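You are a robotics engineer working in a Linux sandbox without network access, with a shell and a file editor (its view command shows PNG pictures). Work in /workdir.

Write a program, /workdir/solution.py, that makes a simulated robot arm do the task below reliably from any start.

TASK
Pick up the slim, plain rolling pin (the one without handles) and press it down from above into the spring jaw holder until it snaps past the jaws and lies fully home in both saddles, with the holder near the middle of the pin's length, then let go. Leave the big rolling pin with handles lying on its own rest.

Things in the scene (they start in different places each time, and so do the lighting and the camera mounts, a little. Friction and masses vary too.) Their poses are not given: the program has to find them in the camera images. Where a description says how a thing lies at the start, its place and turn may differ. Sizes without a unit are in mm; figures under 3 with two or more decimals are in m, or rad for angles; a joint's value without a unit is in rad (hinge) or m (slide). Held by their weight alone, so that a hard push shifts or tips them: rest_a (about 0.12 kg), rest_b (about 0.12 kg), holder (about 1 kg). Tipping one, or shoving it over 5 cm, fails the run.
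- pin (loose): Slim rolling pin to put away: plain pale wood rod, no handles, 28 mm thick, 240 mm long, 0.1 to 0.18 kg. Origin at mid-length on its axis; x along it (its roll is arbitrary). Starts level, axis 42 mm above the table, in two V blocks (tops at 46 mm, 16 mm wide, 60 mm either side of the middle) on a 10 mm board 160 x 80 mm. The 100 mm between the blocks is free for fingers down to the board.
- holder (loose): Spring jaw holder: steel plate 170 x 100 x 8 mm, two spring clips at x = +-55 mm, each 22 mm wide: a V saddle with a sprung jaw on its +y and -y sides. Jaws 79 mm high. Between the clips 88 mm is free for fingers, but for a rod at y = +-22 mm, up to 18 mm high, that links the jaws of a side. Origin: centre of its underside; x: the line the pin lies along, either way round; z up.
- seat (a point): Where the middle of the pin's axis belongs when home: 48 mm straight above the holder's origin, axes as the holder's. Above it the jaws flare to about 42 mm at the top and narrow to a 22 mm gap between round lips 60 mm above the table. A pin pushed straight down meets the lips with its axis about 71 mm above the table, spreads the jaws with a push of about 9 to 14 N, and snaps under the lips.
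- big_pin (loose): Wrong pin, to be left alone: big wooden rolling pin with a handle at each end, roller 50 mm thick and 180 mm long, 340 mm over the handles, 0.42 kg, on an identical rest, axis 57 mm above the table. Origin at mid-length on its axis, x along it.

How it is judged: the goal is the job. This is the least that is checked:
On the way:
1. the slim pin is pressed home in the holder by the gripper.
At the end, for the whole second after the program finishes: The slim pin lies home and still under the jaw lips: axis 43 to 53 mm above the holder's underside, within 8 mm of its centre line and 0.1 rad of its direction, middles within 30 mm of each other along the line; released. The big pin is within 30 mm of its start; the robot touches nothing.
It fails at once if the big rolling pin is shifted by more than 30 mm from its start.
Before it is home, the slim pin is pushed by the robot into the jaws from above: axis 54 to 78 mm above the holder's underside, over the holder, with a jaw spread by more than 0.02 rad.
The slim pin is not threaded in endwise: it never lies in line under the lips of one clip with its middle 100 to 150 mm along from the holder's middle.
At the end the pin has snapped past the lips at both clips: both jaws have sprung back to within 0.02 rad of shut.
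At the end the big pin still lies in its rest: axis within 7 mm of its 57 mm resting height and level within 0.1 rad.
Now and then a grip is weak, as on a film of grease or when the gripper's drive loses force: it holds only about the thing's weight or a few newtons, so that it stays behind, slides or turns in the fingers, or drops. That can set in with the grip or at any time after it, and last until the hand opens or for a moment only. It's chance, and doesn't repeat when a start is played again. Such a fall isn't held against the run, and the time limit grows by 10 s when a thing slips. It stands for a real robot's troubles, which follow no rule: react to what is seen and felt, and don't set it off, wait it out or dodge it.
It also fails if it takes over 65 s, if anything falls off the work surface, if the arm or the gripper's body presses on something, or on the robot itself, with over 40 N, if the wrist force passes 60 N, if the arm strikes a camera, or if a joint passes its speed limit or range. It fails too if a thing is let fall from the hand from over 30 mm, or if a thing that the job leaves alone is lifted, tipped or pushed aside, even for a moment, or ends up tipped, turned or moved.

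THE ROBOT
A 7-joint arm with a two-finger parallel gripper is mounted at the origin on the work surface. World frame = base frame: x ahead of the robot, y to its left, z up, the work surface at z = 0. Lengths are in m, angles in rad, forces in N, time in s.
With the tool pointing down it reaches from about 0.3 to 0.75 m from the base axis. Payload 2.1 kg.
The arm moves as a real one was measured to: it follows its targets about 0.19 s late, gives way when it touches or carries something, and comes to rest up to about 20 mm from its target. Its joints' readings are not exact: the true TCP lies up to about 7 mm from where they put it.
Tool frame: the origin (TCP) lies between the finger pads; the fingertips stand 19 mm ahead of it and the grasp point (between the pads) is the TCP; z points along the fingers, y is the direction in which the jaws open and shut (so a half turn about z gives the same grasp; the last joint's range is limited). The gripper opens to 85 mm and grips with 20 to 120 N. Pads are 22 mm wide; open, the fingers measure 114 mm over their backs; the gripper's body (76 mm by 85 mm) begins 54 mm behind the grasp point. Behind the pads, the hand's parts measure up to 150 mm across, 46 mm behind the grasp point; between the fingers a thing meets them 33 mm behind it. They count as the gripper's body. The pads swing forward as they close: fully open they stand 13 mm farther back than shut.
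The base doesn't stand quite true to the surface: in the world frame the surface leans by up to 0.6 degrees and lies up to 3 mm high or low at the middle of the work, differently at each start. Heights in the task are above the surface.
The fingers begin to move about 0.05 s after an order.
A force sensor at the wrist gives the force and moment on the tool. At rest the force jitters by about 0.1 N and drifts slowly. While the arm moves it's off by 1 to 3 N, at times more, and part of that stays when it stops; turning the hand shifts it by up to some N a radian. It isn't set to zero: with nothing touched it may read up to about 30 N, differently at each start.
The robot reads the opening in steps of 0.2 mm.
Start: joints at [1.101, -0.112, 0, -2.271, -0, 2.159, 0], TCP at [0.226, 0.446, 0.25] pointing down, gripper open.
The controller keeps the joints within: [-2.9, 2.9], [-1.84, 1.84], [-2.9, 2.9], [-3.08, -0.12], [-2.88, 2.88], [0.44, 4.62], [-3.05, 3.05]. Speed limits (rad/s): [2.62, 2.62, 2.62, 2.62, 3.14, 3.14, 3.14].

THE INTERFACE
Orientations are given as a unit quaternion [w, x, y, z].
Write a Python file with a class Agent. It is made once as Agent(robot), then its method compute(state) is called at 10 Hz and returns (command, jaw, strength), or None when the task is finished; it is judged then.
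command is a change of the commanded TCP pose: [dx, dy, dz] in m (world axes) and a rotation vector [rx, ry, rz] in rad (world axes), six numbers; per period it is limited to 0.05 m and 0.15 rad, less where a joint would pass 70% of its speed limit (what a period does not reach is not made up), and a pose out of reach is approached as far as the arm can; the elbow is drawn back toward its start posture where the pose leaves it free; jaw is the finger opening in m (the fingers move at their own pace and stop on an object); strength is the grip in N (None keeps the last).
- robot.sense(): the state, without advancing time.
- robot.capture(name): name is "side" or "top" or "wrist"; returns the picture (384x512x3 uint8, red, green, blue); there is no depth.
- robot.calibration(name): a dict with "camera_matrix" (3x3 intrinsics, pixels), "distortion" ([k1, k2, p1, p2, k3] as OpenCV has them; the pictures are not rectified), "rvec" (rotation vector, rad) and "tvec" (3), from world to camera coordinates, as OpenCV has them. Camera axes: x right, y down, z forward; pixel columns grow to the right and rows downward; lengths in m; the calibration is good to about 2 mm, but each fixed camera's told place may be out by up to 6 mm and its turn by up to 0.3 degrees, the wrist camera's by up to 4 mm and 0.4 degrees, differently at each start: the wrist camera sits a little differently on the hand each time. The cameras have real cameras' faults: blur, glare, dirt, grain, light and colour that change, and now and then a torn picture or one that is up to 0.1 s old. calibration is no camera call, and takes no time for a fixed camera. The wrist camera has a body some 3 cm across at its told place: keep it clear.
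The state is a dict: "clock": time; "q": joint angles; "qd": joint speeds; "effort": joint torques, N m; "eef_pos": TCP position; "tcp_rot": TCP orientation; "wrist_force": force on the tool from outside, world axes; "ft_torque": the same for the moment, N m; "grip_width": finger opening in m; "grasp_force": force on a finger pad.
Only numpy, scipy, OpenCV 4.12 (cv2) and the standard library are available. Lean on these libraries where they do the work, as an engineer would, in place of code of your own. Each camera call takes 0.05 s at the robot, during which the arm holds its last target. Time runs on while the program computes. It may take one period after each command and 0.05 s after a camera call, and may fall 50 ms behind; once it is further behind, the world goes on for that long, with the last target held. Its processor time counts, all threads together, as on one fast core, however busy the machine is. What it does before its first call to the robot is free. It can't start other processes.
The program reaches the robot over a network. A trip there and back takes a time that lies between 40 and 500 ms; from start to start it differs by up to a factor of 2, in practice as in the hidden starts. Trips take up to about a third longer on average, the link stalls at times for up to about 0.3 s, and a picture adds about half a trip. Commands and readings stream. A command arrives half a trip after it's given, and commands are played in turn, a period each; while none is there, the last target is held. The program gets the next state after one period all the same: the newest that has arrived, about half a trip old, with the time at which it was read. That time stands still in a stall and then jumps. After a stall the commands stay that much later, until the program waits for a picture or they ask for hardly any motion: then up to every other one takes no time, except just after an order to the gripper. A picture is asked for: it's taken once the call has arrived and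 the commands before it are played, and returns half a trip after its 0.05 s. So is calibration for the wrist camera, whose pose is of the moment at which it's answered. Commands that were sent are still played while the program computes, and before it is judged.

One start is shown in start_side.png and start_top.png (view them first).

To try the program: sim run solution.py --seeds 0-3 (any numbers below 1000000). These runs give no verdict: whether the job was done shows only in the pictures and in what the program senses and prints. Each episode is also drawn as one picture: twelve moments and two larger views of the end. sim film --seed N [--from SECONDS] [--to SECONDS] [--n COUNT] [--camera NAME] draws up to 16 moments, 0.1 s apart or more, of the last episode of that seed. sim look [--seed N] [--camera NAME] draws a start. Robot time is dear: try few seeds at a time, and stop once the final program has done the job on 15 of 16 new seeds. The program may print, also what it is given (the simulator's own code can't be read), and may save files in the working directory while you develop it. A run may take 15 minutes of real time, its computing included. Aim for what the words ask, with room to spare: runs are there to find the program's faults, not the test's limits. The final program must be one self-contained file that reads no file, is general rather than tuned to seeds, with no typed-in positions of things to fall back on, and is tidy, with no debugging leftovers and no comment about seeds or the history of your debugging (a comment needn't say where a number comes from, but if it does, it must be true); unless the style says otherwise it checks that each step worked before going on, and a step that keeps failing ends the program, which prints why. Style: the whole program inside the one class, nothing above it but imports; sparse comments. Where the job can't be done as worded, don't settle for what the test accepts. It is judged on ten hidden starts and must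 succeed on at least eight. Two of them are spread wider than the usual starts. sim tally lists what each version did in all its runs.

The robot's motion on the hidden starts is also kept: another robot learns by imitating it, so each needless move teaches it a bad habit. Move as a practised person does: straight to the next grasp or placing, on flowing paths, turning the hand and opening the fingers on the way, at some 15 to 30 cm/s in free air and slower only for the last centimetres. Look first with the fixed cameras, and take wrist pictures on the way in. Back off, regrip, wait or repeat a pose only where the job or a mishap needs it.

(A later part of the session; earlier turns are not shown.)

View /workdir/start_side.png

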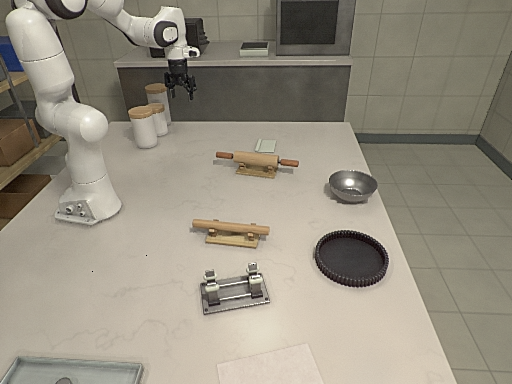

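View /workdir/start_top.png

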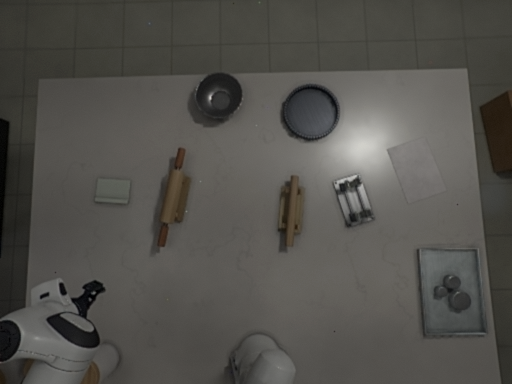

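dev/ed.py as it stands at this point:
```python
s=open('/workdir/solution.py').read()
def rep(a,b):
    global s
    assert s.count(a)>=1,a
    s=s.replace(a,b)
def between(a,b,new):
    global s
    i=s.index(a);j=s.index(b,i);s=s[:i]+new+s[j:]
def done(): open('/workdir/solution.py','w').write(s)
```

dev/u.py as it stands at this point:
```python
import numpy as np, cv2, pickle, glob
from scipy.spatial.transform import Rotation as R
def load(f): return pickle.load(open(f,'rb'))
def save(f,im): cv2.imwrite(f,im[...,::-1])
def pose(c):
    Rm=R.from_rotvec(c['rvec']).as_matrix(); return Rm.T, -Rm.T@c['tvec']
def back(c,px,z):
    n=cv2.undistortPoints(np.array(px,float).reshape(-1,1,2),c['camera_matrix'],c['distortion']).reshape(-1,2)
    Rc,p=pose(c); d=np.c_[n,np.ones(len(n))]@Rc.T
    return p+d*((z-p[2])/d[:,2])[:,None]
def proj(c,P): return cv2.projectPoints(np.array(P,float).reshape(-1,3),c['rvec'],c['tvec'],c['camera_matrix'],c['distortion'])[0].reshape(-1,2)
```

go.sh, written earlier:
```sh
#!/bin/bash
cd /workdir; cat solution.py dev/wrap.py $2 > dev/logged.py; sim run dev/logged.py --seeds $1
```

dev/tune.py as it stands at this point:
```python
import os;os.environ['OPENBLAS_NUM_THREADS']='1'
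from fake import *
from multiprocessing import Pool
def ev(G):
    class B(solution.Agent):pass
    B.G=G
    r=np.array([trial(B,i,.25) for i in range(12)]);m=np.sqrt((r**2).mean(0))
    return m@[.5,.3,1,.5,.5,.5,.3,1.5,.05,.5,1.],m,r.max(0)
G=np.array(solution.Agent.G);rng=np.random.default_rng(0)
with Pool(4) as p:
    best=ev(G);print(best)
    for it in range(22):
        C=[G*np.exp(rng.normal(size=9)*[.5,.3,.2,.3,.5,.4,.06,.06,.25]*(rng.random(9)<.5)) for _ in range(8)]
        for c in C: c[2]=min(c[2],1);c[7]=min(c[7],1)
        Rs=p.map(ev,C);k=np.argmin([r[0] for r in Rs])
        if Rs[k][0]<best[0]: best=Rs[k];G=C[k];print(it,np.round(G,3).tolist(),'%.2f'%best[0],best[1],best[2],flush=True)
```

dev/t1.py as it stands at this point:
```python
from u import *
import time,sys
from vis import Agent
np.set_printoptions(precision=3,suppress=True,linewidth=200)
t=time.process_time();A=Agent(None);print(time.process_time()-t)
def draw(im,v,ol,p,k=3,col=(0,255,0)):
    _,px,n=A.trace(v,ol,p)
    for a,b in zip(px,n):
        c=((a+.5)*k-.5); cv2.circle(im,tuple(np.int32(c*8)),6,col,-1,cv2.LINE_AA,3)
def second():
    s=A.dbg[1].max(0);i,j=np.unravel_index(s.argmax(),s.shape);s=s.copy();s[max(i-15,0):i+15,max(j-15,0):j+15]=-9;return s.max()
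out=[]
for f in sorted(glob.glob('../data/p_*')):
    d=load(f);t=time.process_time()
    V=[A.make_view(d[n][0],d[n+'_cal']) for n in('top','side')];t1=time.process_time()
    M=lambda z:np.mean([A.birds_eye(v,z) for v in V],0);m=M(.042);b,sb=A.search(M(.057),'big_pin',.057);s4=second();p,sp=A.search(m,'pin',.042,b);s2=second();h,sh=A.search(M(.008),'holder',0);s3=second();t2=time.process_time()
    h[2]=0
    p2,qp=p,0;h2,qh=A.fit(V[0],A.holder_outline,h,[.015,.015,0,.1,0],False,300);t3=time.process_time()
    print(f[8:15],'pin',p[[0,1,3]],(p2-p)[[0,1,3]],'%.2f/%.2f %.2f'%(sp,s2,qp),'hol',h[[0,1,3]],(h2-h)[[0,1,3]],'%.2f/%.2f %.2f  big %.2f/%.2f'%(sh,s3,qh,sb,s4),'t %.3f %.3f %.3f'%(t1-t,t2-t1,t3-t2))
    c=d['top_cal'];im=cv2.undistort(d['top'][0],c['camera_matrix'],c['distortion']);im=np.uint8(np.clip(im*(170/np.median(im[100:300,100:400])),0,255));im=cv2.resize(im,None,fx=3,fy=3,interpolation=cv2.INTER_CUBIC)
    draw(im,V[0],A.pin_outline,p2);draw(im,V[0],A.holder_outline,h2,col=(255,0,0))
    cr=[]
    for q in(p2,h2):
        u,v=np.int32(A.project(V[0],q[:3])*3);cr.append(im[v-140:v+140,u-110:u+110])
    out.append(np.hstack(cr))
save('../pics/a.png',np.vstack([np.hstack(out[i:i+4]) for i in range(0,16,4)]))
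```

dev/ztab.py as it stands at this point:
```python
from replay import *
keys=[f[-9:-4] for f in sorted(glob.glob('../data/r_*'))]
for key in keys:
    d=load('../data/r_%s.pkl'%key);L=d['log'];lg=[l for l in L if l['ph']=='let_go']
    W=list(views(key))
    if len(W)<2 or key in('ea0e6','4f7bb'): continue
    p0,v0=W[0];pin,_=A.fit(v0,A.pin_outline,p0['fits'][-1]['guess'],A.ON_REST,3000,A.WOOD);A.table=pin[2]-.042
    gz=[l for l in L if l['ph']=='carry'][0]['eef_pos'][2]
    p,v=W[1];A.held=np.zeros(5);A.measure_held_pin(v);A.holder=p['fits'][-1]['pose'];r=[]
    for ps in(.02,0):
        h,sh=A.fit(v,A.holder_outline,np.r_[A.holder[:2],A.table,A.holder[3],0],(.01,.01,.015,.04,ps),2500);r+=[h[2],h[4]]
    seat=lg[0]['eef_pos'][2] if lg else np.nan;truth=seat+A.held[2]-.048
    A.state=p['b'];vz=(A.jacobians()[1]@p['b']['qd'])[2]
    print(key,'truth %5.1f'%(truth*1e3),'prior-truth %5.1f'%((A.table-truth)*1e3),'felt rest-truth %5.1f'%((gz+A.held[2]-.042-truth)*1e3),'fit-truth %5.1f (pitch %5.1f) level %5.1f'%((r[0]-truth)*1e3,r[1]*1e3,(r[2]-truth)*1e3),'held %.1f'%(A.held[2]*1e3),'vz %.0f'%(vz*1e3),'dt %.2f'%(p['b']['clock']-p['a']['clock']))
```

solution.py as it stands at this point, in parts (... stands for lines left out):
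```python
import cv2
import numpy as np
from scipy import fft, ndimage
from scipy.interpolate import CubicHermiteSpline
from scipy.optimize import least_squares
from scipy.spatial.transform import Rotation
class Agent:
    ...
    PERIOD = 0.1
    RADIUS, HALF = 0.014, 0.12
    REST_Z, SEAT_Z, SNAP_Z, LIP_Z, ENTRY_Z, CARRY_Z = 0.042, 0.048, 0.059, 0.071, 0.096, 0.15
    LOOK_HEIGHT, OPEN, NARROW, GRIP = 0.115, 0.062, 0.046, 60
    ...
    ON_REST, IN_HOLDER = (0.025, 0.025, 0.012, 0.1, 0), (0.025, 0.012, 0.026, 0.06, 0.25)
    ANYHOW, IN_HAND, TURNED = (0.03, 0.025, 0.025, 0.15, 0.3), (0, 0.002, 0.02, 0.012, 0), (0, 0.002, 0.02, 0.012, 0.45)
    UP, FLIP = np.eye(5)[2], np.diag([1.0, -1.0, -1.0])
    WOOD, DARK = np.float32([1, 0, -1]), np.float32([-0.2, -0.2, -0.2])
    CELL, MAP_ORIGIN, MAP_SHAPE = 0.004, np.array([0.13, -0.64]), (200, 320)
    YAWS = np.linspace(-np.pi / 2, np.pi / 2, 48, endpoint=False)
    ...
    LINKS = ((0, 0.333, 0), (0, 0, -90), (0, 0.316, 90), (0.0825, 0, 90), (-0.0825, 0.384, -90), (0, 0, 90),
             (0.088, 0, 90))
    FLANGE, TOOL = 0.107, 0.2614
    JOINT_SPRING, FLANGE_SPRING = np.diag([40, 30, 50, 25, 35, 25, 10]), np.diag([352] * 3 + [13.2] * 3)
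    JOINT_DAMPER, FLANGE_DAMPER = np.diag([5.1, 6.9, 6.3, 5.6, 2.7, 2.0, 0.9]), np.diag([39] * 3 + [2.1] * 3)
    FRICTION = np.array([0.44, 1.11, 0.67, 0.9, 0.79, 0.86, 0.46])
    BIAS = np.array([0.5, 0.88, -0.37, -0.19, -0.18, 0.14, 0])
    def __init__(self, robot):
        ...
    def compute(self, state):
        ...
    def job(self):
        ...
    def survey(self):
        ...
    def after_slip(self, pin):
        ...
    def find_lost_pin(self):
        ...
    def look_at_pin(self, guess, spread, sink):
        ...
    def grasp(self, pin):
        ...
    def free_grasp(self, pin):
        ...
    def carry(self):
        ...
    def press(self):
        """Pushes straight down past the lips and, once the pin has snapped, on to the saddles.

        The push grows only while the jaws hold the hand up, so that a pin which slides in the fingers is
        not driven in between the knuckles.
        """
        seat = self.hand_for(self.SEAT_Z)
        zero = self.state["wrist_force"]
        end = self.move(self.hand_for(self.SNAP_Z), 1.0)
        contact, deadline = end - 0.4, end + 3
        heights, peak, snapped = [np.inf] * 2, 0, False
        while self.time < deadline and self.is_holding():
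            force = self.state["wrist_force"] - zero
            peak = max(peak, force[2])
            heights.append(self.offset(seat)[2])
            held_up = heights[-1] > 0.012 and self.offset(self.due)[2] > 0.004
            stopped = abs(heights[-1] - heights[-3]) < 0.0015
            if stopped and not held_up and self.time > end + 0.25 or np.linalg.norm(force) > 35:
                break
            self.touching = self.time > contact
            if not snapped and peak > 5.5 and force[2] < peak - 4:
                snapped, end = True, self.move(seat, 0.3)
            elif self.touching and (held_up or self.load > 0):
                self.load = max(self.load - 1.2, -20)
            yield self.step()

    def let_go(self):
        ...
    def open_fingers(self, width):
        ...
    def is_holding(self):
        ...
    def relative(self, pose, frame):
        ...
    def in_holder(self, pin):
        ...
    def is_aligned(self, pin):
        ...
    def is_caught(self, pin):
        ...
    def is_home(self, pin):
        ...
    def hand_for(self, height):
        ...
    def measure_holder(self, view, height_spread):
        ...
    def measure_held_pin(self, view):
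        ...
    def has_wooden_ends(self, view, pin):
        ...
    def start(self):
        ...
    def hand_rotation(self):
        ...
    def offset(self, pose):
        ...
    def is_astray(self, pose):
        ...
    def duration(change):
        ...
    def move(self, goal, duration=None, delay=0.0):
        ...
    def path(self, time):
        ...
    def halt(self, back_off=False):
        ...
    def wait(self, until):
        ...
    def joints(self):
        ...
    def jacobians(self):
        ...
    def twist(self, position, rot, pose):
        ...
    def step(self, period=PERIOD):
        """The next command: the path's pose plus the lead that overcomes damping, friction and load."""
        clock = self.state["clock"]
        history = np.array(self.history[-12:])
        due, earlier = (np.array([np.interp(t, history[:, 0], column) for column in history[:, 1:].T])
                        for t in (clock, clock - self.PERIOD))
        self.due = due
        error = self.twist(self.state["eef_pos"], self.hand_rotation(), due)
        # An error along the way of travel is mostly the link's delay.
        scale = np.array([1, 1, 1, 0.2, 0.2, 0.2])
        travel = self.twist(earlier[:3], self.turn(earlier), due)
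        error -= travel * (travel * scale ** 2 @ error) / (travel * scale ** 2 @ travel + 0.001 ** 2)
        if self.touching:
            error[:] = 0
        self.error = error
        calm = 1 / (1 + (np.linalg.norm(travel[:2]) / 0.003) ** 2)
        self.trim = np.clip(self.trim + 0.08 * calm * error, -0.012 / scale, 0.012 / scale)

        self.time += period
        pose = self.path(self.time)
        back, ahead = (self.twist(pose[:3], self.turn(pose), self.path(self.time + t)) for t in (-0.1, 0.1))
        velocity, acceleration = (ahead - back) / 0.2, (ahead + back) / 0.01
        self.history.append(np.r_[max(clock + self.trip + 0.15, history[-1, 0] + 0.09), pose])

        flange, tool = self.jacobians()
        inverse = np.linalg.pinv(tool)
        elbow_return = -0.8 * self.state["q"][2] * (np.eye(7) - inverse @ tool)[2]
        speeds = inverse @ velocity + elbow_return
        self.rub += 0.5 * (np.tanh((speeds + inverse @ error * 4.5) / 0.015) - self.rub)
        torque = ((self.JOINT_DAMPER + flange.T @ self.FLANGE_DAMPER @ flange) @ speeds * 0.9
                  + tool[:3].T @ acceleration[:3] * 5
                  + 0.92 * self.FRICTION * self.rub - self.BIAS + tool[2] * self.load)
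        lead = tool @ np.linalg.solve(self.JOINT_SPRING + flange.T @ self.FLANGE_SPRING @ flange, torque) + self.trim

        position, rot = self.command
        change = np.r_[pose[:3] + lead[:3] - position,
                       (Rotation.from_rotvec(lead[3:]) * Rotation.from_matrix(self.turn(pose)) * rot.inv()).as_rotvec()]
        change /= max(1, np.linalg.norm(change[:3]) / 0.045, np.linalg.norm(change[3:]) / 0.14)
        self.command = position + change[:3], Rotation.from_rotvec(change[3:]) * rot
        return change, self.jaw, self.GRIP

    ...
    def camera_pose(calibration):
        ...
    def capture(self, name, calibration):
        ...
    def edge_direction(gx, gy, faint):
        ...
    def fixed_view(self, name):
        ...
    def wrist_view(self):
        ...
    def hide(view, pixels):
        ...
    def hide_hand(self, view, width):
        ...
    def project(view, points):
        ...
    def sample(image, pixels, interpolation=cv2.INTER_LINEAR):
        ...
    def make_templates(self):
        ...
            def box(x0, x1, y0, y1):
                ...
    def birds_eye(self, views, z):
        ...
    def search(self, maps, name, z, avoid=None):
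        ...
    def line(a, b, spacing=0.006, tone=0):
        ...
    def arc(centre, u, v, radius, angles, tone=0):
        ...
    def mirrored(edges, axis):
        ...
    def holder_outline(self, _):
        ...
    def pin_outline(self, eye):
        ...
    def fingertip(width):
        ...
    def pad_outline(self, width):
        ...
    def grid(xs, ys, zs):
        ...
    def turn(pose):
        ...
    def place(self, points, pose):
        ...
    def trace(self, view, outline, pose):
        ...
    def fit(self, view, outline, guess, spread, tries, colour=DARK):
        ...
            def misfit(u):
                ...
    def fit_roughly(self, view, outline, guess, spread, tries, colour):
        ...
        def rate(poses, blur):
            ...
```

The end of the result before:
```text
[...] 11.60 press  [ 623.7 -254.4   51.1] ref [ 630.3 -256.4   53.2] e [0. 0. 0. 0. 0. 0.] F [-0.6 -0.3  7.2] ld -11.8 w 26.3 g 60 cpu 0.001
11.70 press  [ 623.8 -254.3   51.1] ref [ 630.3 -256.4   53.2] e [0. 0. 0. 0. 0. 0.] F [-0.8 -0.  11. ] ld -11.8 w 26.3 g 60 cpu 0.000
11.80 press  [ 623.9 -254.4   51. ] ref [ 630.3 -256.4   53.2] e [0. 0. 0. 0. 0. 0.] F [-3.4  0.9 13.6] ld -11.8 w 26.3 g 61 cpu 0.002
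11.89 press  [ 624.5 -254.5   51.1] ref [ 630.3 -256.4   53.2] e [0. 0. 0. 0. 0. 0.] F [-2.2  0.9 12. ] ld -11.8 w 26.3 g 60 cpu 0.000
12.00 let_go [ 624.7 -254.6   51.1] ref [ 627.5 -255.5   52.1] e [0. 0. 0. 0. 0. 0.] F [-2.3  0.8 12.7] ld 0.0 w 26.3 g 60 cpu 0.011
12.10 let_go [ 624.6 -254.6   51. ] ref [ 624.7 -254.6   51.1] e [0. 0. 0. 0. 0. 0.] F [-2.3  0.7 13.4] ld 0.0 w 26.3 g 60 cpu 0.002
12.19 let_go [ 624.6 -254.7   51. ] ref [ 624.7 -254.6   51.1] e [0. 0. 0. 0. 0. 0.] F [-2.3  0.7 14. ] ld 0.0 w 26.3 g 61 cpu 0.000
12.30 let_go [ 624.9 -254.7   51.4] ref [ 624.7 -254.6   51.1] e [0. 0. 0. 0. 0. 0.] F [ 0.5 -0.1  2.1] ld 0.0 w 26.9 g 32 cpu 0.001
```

```bash
cd /workdir/dev; python3 - <<'E'
from ed import *
between("        if self.touching:\n            error[:]","        self.time += period",'''        if self.touching:
            error *= (0, 0, 1, 0, 0, 0)
        else:
            calm = 1 / (1 + (np.linalg.norm(travel[:2]) / 0.003) ** 2)
            self.trim = np.clip(self.trim + 0.08 * calm * error, -0.012 / scale, 0.012 / scale)
        self.error = error

''')
rep("self.load - 1.2, -20","self.load - 1.5, -20")
done()
E
./go.sh 17-18 | tee /tmp/o | cut -c1-140; for k in $(grep -o 'key .....' /tmp/o | cut -c5-); do python3 show.py log $k 2.5 | grep -e press -e let_go| cut -c1-190; done
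```

```text
seed 17: ran (14.26 s, 0.4 s of it while the program computed)
  peaks (forces smoothed over 0.04 s; joint_speed as a share of its limit): {'wrist_N': 18.34, 'joint_speed': 0.19}
  printed:
       search pin [0.5364 0.2595 0.042  0.1281 0.    ] 0.75
       search holder [ 0.6264 -0.2444  0.     -0.0655  0.    ] 0.71
    key f3589
    0.60 look_at_pin
       fit <lambd   [-0.0018 -0.0011  0.0035  0.      0.    ] d [-0.0018 -0.0011  0.0035  0.      0.    ] 0.87
       fit pin_ou   [0.5461 0.2547 0.0415 0.105  0.    ] d [ 0.0097 -0.0048 -0.0005 -0.0231  0.    ] 0.81
    3.38 grasp
    4.95 carry
       fit pin_ou   [ 0.      0.0009 -0.0071  0.0043  0.    ] d [ 0.      0.0009 -0.0001  0.0043  0.    ] 0.95
       fit holder   [ 0.6305 -0.2557 -0.0057 -0.0989 -0.0076] d [-0.0007 -0.0089 -0.0055 -0.0218 -0.0076] 0.63
    9.19 press
    11.09 let_go
    11.49 look_at_pin
       fit pin_ou   [ 0.6255 -0.2565  0.0466 -0.1037 -0.0047] d [-0.005  -0.0008 -0.0104 -0.0048  0.0029] 0.79
       fit holder   [ 0.6321 -0.2575 -0.0004 -0.103  -0.0009] d [ 0.0016 -0.0017 -0.0001 -0.0042 -0.0009] 0.73
    The pin is home.
    12.76 
    trip 0.144
seed 18: ran (15.18 s, 0.38 s of it while the program computed)
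  peaks (forces smoothed over 0.04 s; joint_speed as a share of its limit): {'wrist_N': 19.33, 'joint_speed': 0.2}
  printed:
       search pin [ 0.4824  0.2881  0.042  -0.121   0.    ] 0.79
       search holder [ 0.4306 -0.3071  0.     -0.2473  0.    ] 0.88
    key e3ce8
    0.60 look_at_pin
       fit <lambd   [0.0029 0.     0.004  0.     0.    ] d [0.0029 0.     0.004  0.     0.    ] 0.82
       fit pin_ou   [ 0.4888  0.2846  0.0437 -0.1355  0.    ] d [ 0.0064 -0.0035  0.0017 -0.0145  0.    ] 0.80
    3.45 grasp
    4.95 carry
       fit pin_ou   [ 0.      0.0003 -0.007   0.0023  0.    ] d [ 0.      0.0003 -0.      0.0023  0.    ] 1.00
       fit holder   [ 0.4289 -0.3177 -0.0029 -0.2769 -0.0165] d [-0.0049 -0.0088 -0.0037 -0.0224 -0.0165] 0.83
    9.59 press
    11.99 let_go
    12.39 look_at_pin
       fit pin_ou   [ 0.4231 -0.3163  0.0445 -0.2813 -0.0348] d [-0.0058  0.0014 -0.0145 -0.0044 -0.0183] 0.84
       fit holder   [ 0.4294 -0.3185 -0.0004 -0.2803 -0.0198] d [ 0.0005 -0.0008 -0.0012 -0.0033 -0.0198] 0.76
    The pin is home.
    13.66 
    trip 0.165
seed 17 drawn, picture: /workdir/pics/film_40_17.png
seed 18 drawn, picture: /workdir/pics/film_40_18.png
2 run
9.19 press  [ 631.2 -249.2  123.1] ref [ 630.4 -256.6  108. ] e [-0.2 -0.  -0.2  0.2  1.3 -1. ] F [ 1.2  0.4 -0.7] ld 1.4 w 26.3 g 59 cpu 0.008
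9.28 press  [ 630.6 -251.8  120.4] ref [ 630.4 -256.6  102.3] e [ 0.3  0.4 -0.6 -0.7  2.2  2.1] F [ 1.6 -0.4 -0.5] ld 1.4 w 26.3 g 59 cpu 0.000
9.39 press  [ 629.8 -254.1  115.3] ref [ 630.4 -256.6   95.6] e [ 0.8 -0.5 -0.1 -3.4  2.2  3. ] F [ 1.  -0.9 -0.6] ld 1.4 w 26.3 g 59 cpu 0.001
9.49 press  [ 629.5 -255.   109.9] ref [ 630.4 -256.6   88.6] e [ 1.  -1.4  0.  -4.8  1.6  1.7] F [ 1.1 -0.3 -0.7] ld 1.4 w 26.3 g 59 cpu 0.002
9.58 press  [ 629.5 -255.6  104.5] ref [ 630.4 -256.6   81.6] e [ 0.9 -1.  -0.1 -3.9  1.   0.4] F [ 0.9 -0.5 -0.6] ld 1.4 w 26.3 g 59 cpu 0.001
9.69 press  [ 629.8 -256.1   97.3] ref [ 630.4 -256.6   74.8] e [ 0.6 -0.6 -0.1 -2.7  0.5 -1.5] F [ 1.  -1.1 -0.9] ld 1.4 w 26.3 g 59 cpu 0.002
9.79 press  [ 630.1 -256.2   90.3] ref [ 630.4 -256.6   69.1] e [ 0.3 -0.4 -0.  -1.8  0.5 -2.9] F [ 1.1 -0.5 -1. ] ld 1.4 w 26.3 g 59 cpu 0.001
9.89 press  [ 630.4 -256.4   83.3] ref [ 630.4 -256.6   65.2] e [ 0.  -0.  -0.1 -0.   0.  -0. ] F [ 1.1 -0.7 -0.3] ld -0.1 w 26.3 g 59 cpu 0.000
9.99 press  [ 630.6 -256.3   76.6] ref [ 630.4 -256.6   63.4] e [-0.  -0.  -0.1 -0.   0.  -0. ] F [1.  1.4 2. ] ld -0.1 w 26.3 g 59 cpu 0.002
10.09 press  [ 631.2 -255.7   73.1] ref [ 630.4 -256.6   63.1] e [-0.  -0.  -0.1  0.   0.  -0. ] F [-1.   0.2  5.5] ld -0.1 w 26.3 g 60 cpu 0.000
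10.19 press  [ 631.2 -255.9   73. ] ref [ 630.4 -256.6   63.1] e [-0.  -0.  -0.6  0.   0.  -0. ] F [-0.8  0.5  6.1] ld -1.6 w 26.3 g 60 cpu 0.001
10.29 press  [ 631.1 -256.    72.9] ref [ 630.4 -256.6   63.1] e [-0.  -0.  -2.5 -0.   0.  -0. ] F [-0.8  0.7  7.3] ld -3.1 w 26.3 g 60 cpu 0.000
10.39 press  [ 631.1 -256.1   72.8] ref [ 630.4 -256.6   63.1] e [-0. -0. -9. -0.  0. -0.] F [-0.1  0.3  8.1] ld -4.6 w 26.3 g 60 cpu 0.000
10.48 press  [ 631.1 -256.    72.7] ref [ 630.4 -256.6   63.1] e [-0.  -0.  -9.6 -0.   0.  -0. ] F [0.5 0.  8. ] ld -6.1 w 26.3 g 60 cpu 0.000
10.59 press  [ 631.1 -255.9   72.5] ref [ 630.4 -256.6   63.1] e [-0.  -0.  -9.5 -0.   0.  -0. ] F [ 1.  -0.3  8.4] ld -7.6 w 26.3 g 60 cpu 0.000
10.69 press  [ 631.1 -255.8   72.3] ref [ 630.4 -256.6   63.1] e [-0.  -0.  -9.2 -0.   0.  -0. ] F [ 0.9 -0.3  8.3] ld -9.1 w 26.3 g 60 cpu 0.002
10.79 press  [ 631.  -255.8   70.9] ref [ 630.4 -256.6   63.1] e [-0.  -0.  -7.8 -0.   0.  -0. ] F [1.3 0.  7.9] ld -10.6 w 26.3 g 60 cpu 0.000
10.89 press  [ 630.8 -255.6   67.2] ref [ 630.4 -256.6   63.1] e [-0.  -0.  -4.1 -0.   0.  -0. ] F [ 1.5 -0.6  6.2] ld -12.1 w 26.3 g 60 cpu 0.000
10.99 press  [ 629.7 -255.2   60.5] ref [ 630.4 -256.6   60.8] e [ 0.  -0.   2.6 -0.  -0.  -0. ] F [ 2.4 -0.5  1.4] ld -12.1 w 26.3 g 59 cpu 0.000
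11.09 let_go [ 627.4 -255.    50.4] ref [ 628.9 -255.8   55.6] e [ 0.  -0.  12.6 -0.  -0.  -0. ] F [-15.6  11.8  79.6] ld 0.0 w 26.3 g 70 cpu 0.010
11.19 let_go [ 627.9 -255.2   50.8] ref [ 627.4 -255.    50.4] e [ 0.  -0.  11.4 -0.  -0.  -0. ] F [0.4 0.2 9.8] ld 0.0 w 26.3 g 60 cpu 0.000
11.29 let_go [ 627.8 -255.2   50.7] ref [ 627.4 -255.    50.4] e [ 0.  -0.   1.1 -0.  -0.  -0. ] F [-0.2  0.4 13.4] ld 0.0 w 26.3 g 61 cpu 0.000
11.39 let_go [ 628.1 -255.3   51. ] ref [ 627.4 -255.    50.4] e [-0.   0.   0.3 -0.  -0.  -0. ] F [ 0.7 -0.3  1. ] ld 0.0 w 26.9 g 32 cpu 0.001
9.59 press  [ 432.8 -310.6  123.9] ref [ 428.8 -318.   109.6] e [-0.3 -0.6  0.3  0.5 -3.2  2.4] F [ 1.5  0.6 -1.1] ld 1.4 w 26.1 g 59 cpu 0.007
9.69 press  [ 431.4 -313.6  121. ] ref [ 428.8 -318.   104. ] e [-0.1  0.  -0.3 -1.9 -0.1  3.4] F [ 1.2  0.6 -1.6] ld 1.4 w 26.1 g 59 cpu 0.002
9.79 press  [ 430.1 -316.   116.7] ref [ 428.8 -318.    97.5] e [-0.2 -0.1 -0.1 -4.6  1.9  2.8] F [ 0.9  1.  -1.6] ld 1.4 w 26.1 g 59 cpu 0.000
9.89 press  [ 429.3 -317.1  111.6] ref [ 428.8 -318.    90.5] e [-0.4 -0.6  0.1 -5.8  2.5  0.8] F [ 1.1  0.3 -1. ] ld 1.4 w 26.1 g 59 cpu 0.000
9.99 press  [ 428.9 -317.2  105.7] ref [ 428.8 -318.    83.5] e [-0.1 -0.8  0.  -5.5  1.8 -0.5] F [ 1.5  0.5 -1.4] ld 1.4 w 26.1 g 59 cpu 0.001
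10.09 press  [ 428.6 -317.1   99. ] ref [ 428.8 -318.    76.8] e [ 0.2 -0.9  0.  -4.2  0.8 -1.1] F [ 1.4  0.7 -1.2] ld 1.4 w 26.1 g 59 cpu 0.000
10.19 press  [ 428.5 -317.2   92. ] ref [ 428.8 -318.    71.1] e [ 0.3 -0.8  0.  -2.  -0.3 -1.8] F [ 1.5  0.2 -1.5] ld 1.4 w 26.1 g 59 cpu 0.001
10.29 press  [ 428.3 -317.4   85. ] ref [ 428.8 -318.    67.2] e [ 0. -0.  0.  0. -0. -0.] F [ 1.   0.4 -1.8] ld -0.1 w 26.1 g 59 cpu 0.000
10.39 press  [ 428.5 -317.4   78.3] ref [ 428.8 -318.    65.3] e [ 0. -0.  0.  0. -0. -0.] F [ 0.9  1.2 -1.2] ld -0.1 w 26.1 g 59 cpu 0.000
10.49 press  [ 429.6 -317.5   75. ] ref [ 428.8 -318.    65. ] e [-0.  -0.  -0.1  0.   0.  -0. ] F [-0.1  1.6  4.9] ld -0.1 w 26.1 g 60 cpu 0.002
10.59 press  [ 429.7 -317.8   74.6] ref [ 428.8 -318.    65. ] e [-0.  -0.  -0.3  0.   0.  -0. ] F [-0.2  2.1  5.2] ld -0.1 w 26.1 g 60 cpu 0.000
10.69 press  [ 429.7 -317.9   74.4] ref [ 428.8 -318.    65. ] e [-0.  -0.  -1.2  0.   0.  -0. ] F [-0.2  1.9  5.4] ld -1.6 w 26.1 g 60 cpu 0.002
10.79 press  [ 429.8 -317.7   74.3] ref [ 428.8 -318.    65. ] e [-0.  -0.  -5.8 -0.   0.   0. ] F [0.2 1.6 5.7] ld -3.1 w 26.1 g 60 cpu 0.000
10.89 press  [ 429.8 -317.5   74.1] ref [ 428.8 -318.    65. ] e [-0. -0. -9. -0.  0.  0.] F [0.4 1.4 6. ] ld -4.6 w 26.1 g 60 cpu 0.000
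10.99 press  [ 429.8 -317.4   74. ] ref [ 428.8 -318.    65. ] e [-0.  -0.  -8.9 -0.   0.   0. ] F [1.1 0.9 6.1] ld -6.1 w 26.1 g 60 cpu 0.001
11.09 press  [ 429.9 -317.4   73.8] ref [ 428.8 -318.    65. ] e [-0.  -0.  -8.8 -0.   0.  -0. ] F [1.4 0.7 6.2] ld -7.6 w 26.1 g 60 cpu 0.000
11.19 press  [ 429.9 -317.3   72.7] ref [ 428.8 -318.    65. ] e [-0.  -0.  -7.7 -0.   0.  -0. ] F [1.5 0.1 5.9] ld -9.1 w 26.1 g 60 cpu 0.000
11.29 press  [ 429.7 -317.    69.8] ref [ 428.8 -318.    65. ] e [-0.  -0.  -4.7 -0.   0.  -0. ] F [ 2.  -0.2  4.6] ld -10.6 w 26.1 g 60 cpu 0.000
11.39 press  [ 428.9 -316.5   64.7] ref [ 428.8 -318.    62.7] e [-0.  -0.   0.4 -0.   0.  -0. ] F [ 1.9 -0.8  1.2] ld -10.6 w 26.1 g 59 cpu 0.001
11.49 press  [ 426.9 -315.6   57.1] ref [ 428.8 -318.    56.3] e [ 0.  -0.   7.9 -0.  -0.  -0. ] F [ 2.4 -0.4 -3. ] ld -10.6 w 26.1 g 59 cpu 0.000
11.59 press  [ 426.  -315.6   53.7] ref [ 428.8 -318.    54. ] e [ 0.  -0.  11.3 -0.  -0.  -0. ] F [0.4 1.1 9.3] ld -10.6 w 26.1 g 60 cpu 0.002
11.69 press  [ 426.  -315.6   53.6] ref [ 428.8 -318.    54. ] e [ 0.  -0.   2.6 -0.  -0.  -0. ] F [-0.6  0.9 12.2] ld -10.6 w 26.1 g 61 cpu 0.000
11.79 press  [ 426.1 -315.6   53.6] ref [ 428.8 -318.    54. ] e [ 0.  -0.   0.2 -0.  -0.  -0. ] F [-2.   2.4 16.1] ld -10.6 w 26.1 g 61 cpu 0.001
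11.89 press  [ 426.1 -315.6   53.6] ref [ 428.8 -318.    54. ] e [ 0.  -0.   0.1 -0.  -0.  -0. ] F [-1.6  2.1 14. ] ld -10.6 w 26.1 g 61 cpu 0.002
11.99 let_go [ 426.1 -315.6   53.6] ref [ 427.4 -316.8   53.8] e [ 0.  -0.   0.3 -0.  -0.  -0. ] F [-1.2  1.5 13. ] ld 0.0 w 26.1 g 61 cpu 0.013
12.09 let_go [ 426.  -315.6   53.6] ref [ 426.1 -315.6   53.6] e [ 0.  -0.   0.4 -0.  -0.  -0. ] F [-0.9  1.4 12.9] ld 0.0 w 26.1 g 61 cpu 0.001
12.19 let_go [ 426.  -315.5   53.6] ref [ 426.1 -315.6   53.6] e [ 0.  -0.   0.5 -0.  -0.  -0. ] F [-0.5  1.1 13.1] ld 0.0 w 26.1 g 61 cpu 0.000
12.29 let_go [ 426.2 -315.7   53.9] ref [ 426.1 -315.6   53.6] e [ 0.  -0.  -0.2 -0.  -0.  -0. ] F [ 1.3 -0.5 -0.3] ld 0.0 w 26.7 g 33 cpu 0.000
```

```bash
cd /workdir/dev; python3 - <<'E'
from ed import *
rep('''            if stopped and not held_up and self.time > end + 0.25 or np.linalg.norm(force) > 35:
                break
''','''            seated = snapped and heights[-1] < 0.006 and force[2] > 6
            if seated or (stopped and not held_up and self.time > end + 0.25) or np.linalg.norm(force) > 35:
                break
''')
rep("contact, deadline = end - 0.4, end + 3","contact, deadline = end - 0.45, end + 3")
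rep("(held_up or self.load > 0)","(held_up or self.load > -3)")
done()
E
cat > aug.py <<'E'
import os;os.environ['OPENBLAS_NUM_THREADS']='1'
import sys;sys.path.insert(0,'/workdir')
from u import *
import solution
from multiprocessing import Pool
np.set_printoptions(precision=2,suppress=True,linewidth=200)
A=solution.Agent(None)
S={}
for f in glob.glob('../data/p_*'):
    d=load(f);S[d['top_cal']['tvec'].tobytes()]=(f,d['st'],{n:d[n][0] for n in('top','side')},{n:d[n+'_cal'] for n in('top','side')})
for f in glob.glob('../data/r_*'):
    d=load(f);S[d['cal']['top']['tvec'].tobytes()]=(f,d['pics'][0]['a'],{p['name']:p['im'] for p in d['pics'][:2]},d['cal'])
def one(a):
    f,st,ims,cal=a;rng=np.random.default_rng(1)
    class Rb:
        def sense(s):return st
        def calibration(s,n):return cal[n]
        def capture(s,n):return s.im[n]
    A.robot=rb=Rb();A.state=st;A.trip=.1;sc={}
    def srch(m,name,z,avoid=None):
        r=solution.Agent.search(A,m,name,z,avoid);sc[name]=r[1]
        if name=='holder': sc['next']=solution.Agent.search(A,m,name,z,r[0]*[1,1,1,1,1]+0)[1] if 0 else 0
        return r
    A.search=srch;rb.im=ims;p0=A.survey();h0=A.holder.copy();base=dict(sc);res=[]
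    for k in range(12):
        rb.im={}
        for n in ims:
            im=ims[n].astype(np.float32);yy,xx=np.mgrid[:384,:512]
            for o in(p0,h0):
                u=proj(cal[n],o[:3])[0]+rng.normal(0,15,2);g=np.exp(-((xx-u[0])**2+(yy-u[1])**2)/2/rng.uniform(10,35)**2)[...,None];m=rng.integers(4)
                if m==0: im=im+g*rng.uniform(40,140)
                if m==1: w=g*rng.uniform(.3,.7);im=im*(1-w)+w*np.median(im)*rng.uniform(.5,1.1)
            im=cv2.GaussianBlur(im,(0,0),rng.uniform(.1,1.1))*rng.uniform(.6,1.2)*rng.uniform(.9,1.1,3)+rng.normal(0,rng.uniform(0,4),im.shape)
            rb.im[n]=np.uint8(np.clip(im,0,255))
        try: p=A.survey();res.append([np.linalg.norm((p-p0)[:2])*1e3,abs(p-p0)[3],np.linalg.norm((A.holder-h0)[:2])*1e3,abs(A.holder-h0)[3],sc['pin'],sc['holder']])
        except RuntimeError: res.append([np.nan,np.nan,np.linalg.norm((A.holder-h0)[:2])*1e3,0,sc['pin'],sc['holder']])
    r=np.array(res);return f,base,r
with Pool(4) as p: out=p.map(one,list(S.values()))
for f,b,r in out: print(f[-9:-4],'base %.2f %.2f'%(b['pin'],b['holder']),'maxerr',np.nanmax(r[:,:4],0),'minscore',r[:,4:].min(0),'refused',np.isnan(r[:,0]).sum(),'wrong',((r[:,0]>18)|(r[:,2]>18)).sum())
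E
python3 aug.py
```

```text
ea0e6 base 0.79 0.66 maxerr [ 2.22  0.   25.09  0.06] minscore [0.46 0.51] refused 0 wrong 2
93e19 base 0.74 0.78 maxerr [2.64 0.01 2.33 0.01] minscore [0.37 0.55] refused 1 wrong 0
c8c1c base 0.79 0.69 maxerr [2.12 0.01 4.94 0.05] minscore [0.35 0.49] refused 3 wrong 0
f4abb base 0.85 0.87 maxerr [288.32   0.84   0.69   0.02] minscore [0.44 0.73] refused 0 wrong 2
89f3a base 0.74 0.79 maxerr [275.07   0.59   2.13   0.01] minscore [0.41 0.52] refused 0 wrong 1
78b43 base 0.86 0.54 maxerr [1.02 0.01 2.31 0.01] minscore [0.6 0.4] refused 0 wrong 0
4f7bb base 0.68 0.70 maxerr [4.27 0.02 3.25 0.01] minscore [0.39 0.5 ] refused 1 wrong 0
ba9e5 base 0.80 0.73 maxerr [1.86 0.01 2.85 0.01] minscore [0.49 0.52] refused 0 wrong 0
9e921 base 0.62 0.71 maxerr [0.81 0.01 7.66 0.05] minscore [0.37 0.46] refused 4 wrong 0
06318 base 0.80 0.82 maxerr [4.26 0.02 1.88 0.01] minscore [0.34 0.62] refused 2 wrong 0
afbbd base 0.72 0.71 maxerr [416.95   0.24   3.79   0.01] minscore [0.43 0.52] refused 0 wrong 1
f6de4 base 0.56 0.74 maxerr [329.5    0.16   3.26   0.01] minscore [0.41 0.54] refused 0 wrong 6
4f048 base 0.70 0.49 maxerr [  0.91   0.   866.5    0.01] minscore [0.35 0.23] refused 6 wrong 1
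fcf1d base 0.85 0.79 maxerr [0.86 0.   3.03 0.02] minscore [0.63 0.55] refused 0 wrong 0
f5006 base 0.83 0.84 maxerr [1.55 0.01 1.78 0.01] minscore [0.46 0.61] refused 0 wrong 0
fb7a1 base 0.79 0.69 maxerr [2.96 0.02 1.2  0.01] minscore [0.38 0.56] refused 1 wrong 0
a4089 base 0.78 0.99 maxerr [3.5  0.02 0.96 0.  ] minscore [0.45 0.79] refused 0 wrong 0
e3ce8 base 0.79 0.88 maxerr [43.31  0.5   1.64  0.01] minscore [0.38 0.67] refused 1 wrong 2
f3589 base 0.75 0.71 maxerr [1.87 0.02 1.83 0.01] minscore [0.36 0.53] refused 1 wrong 0
```

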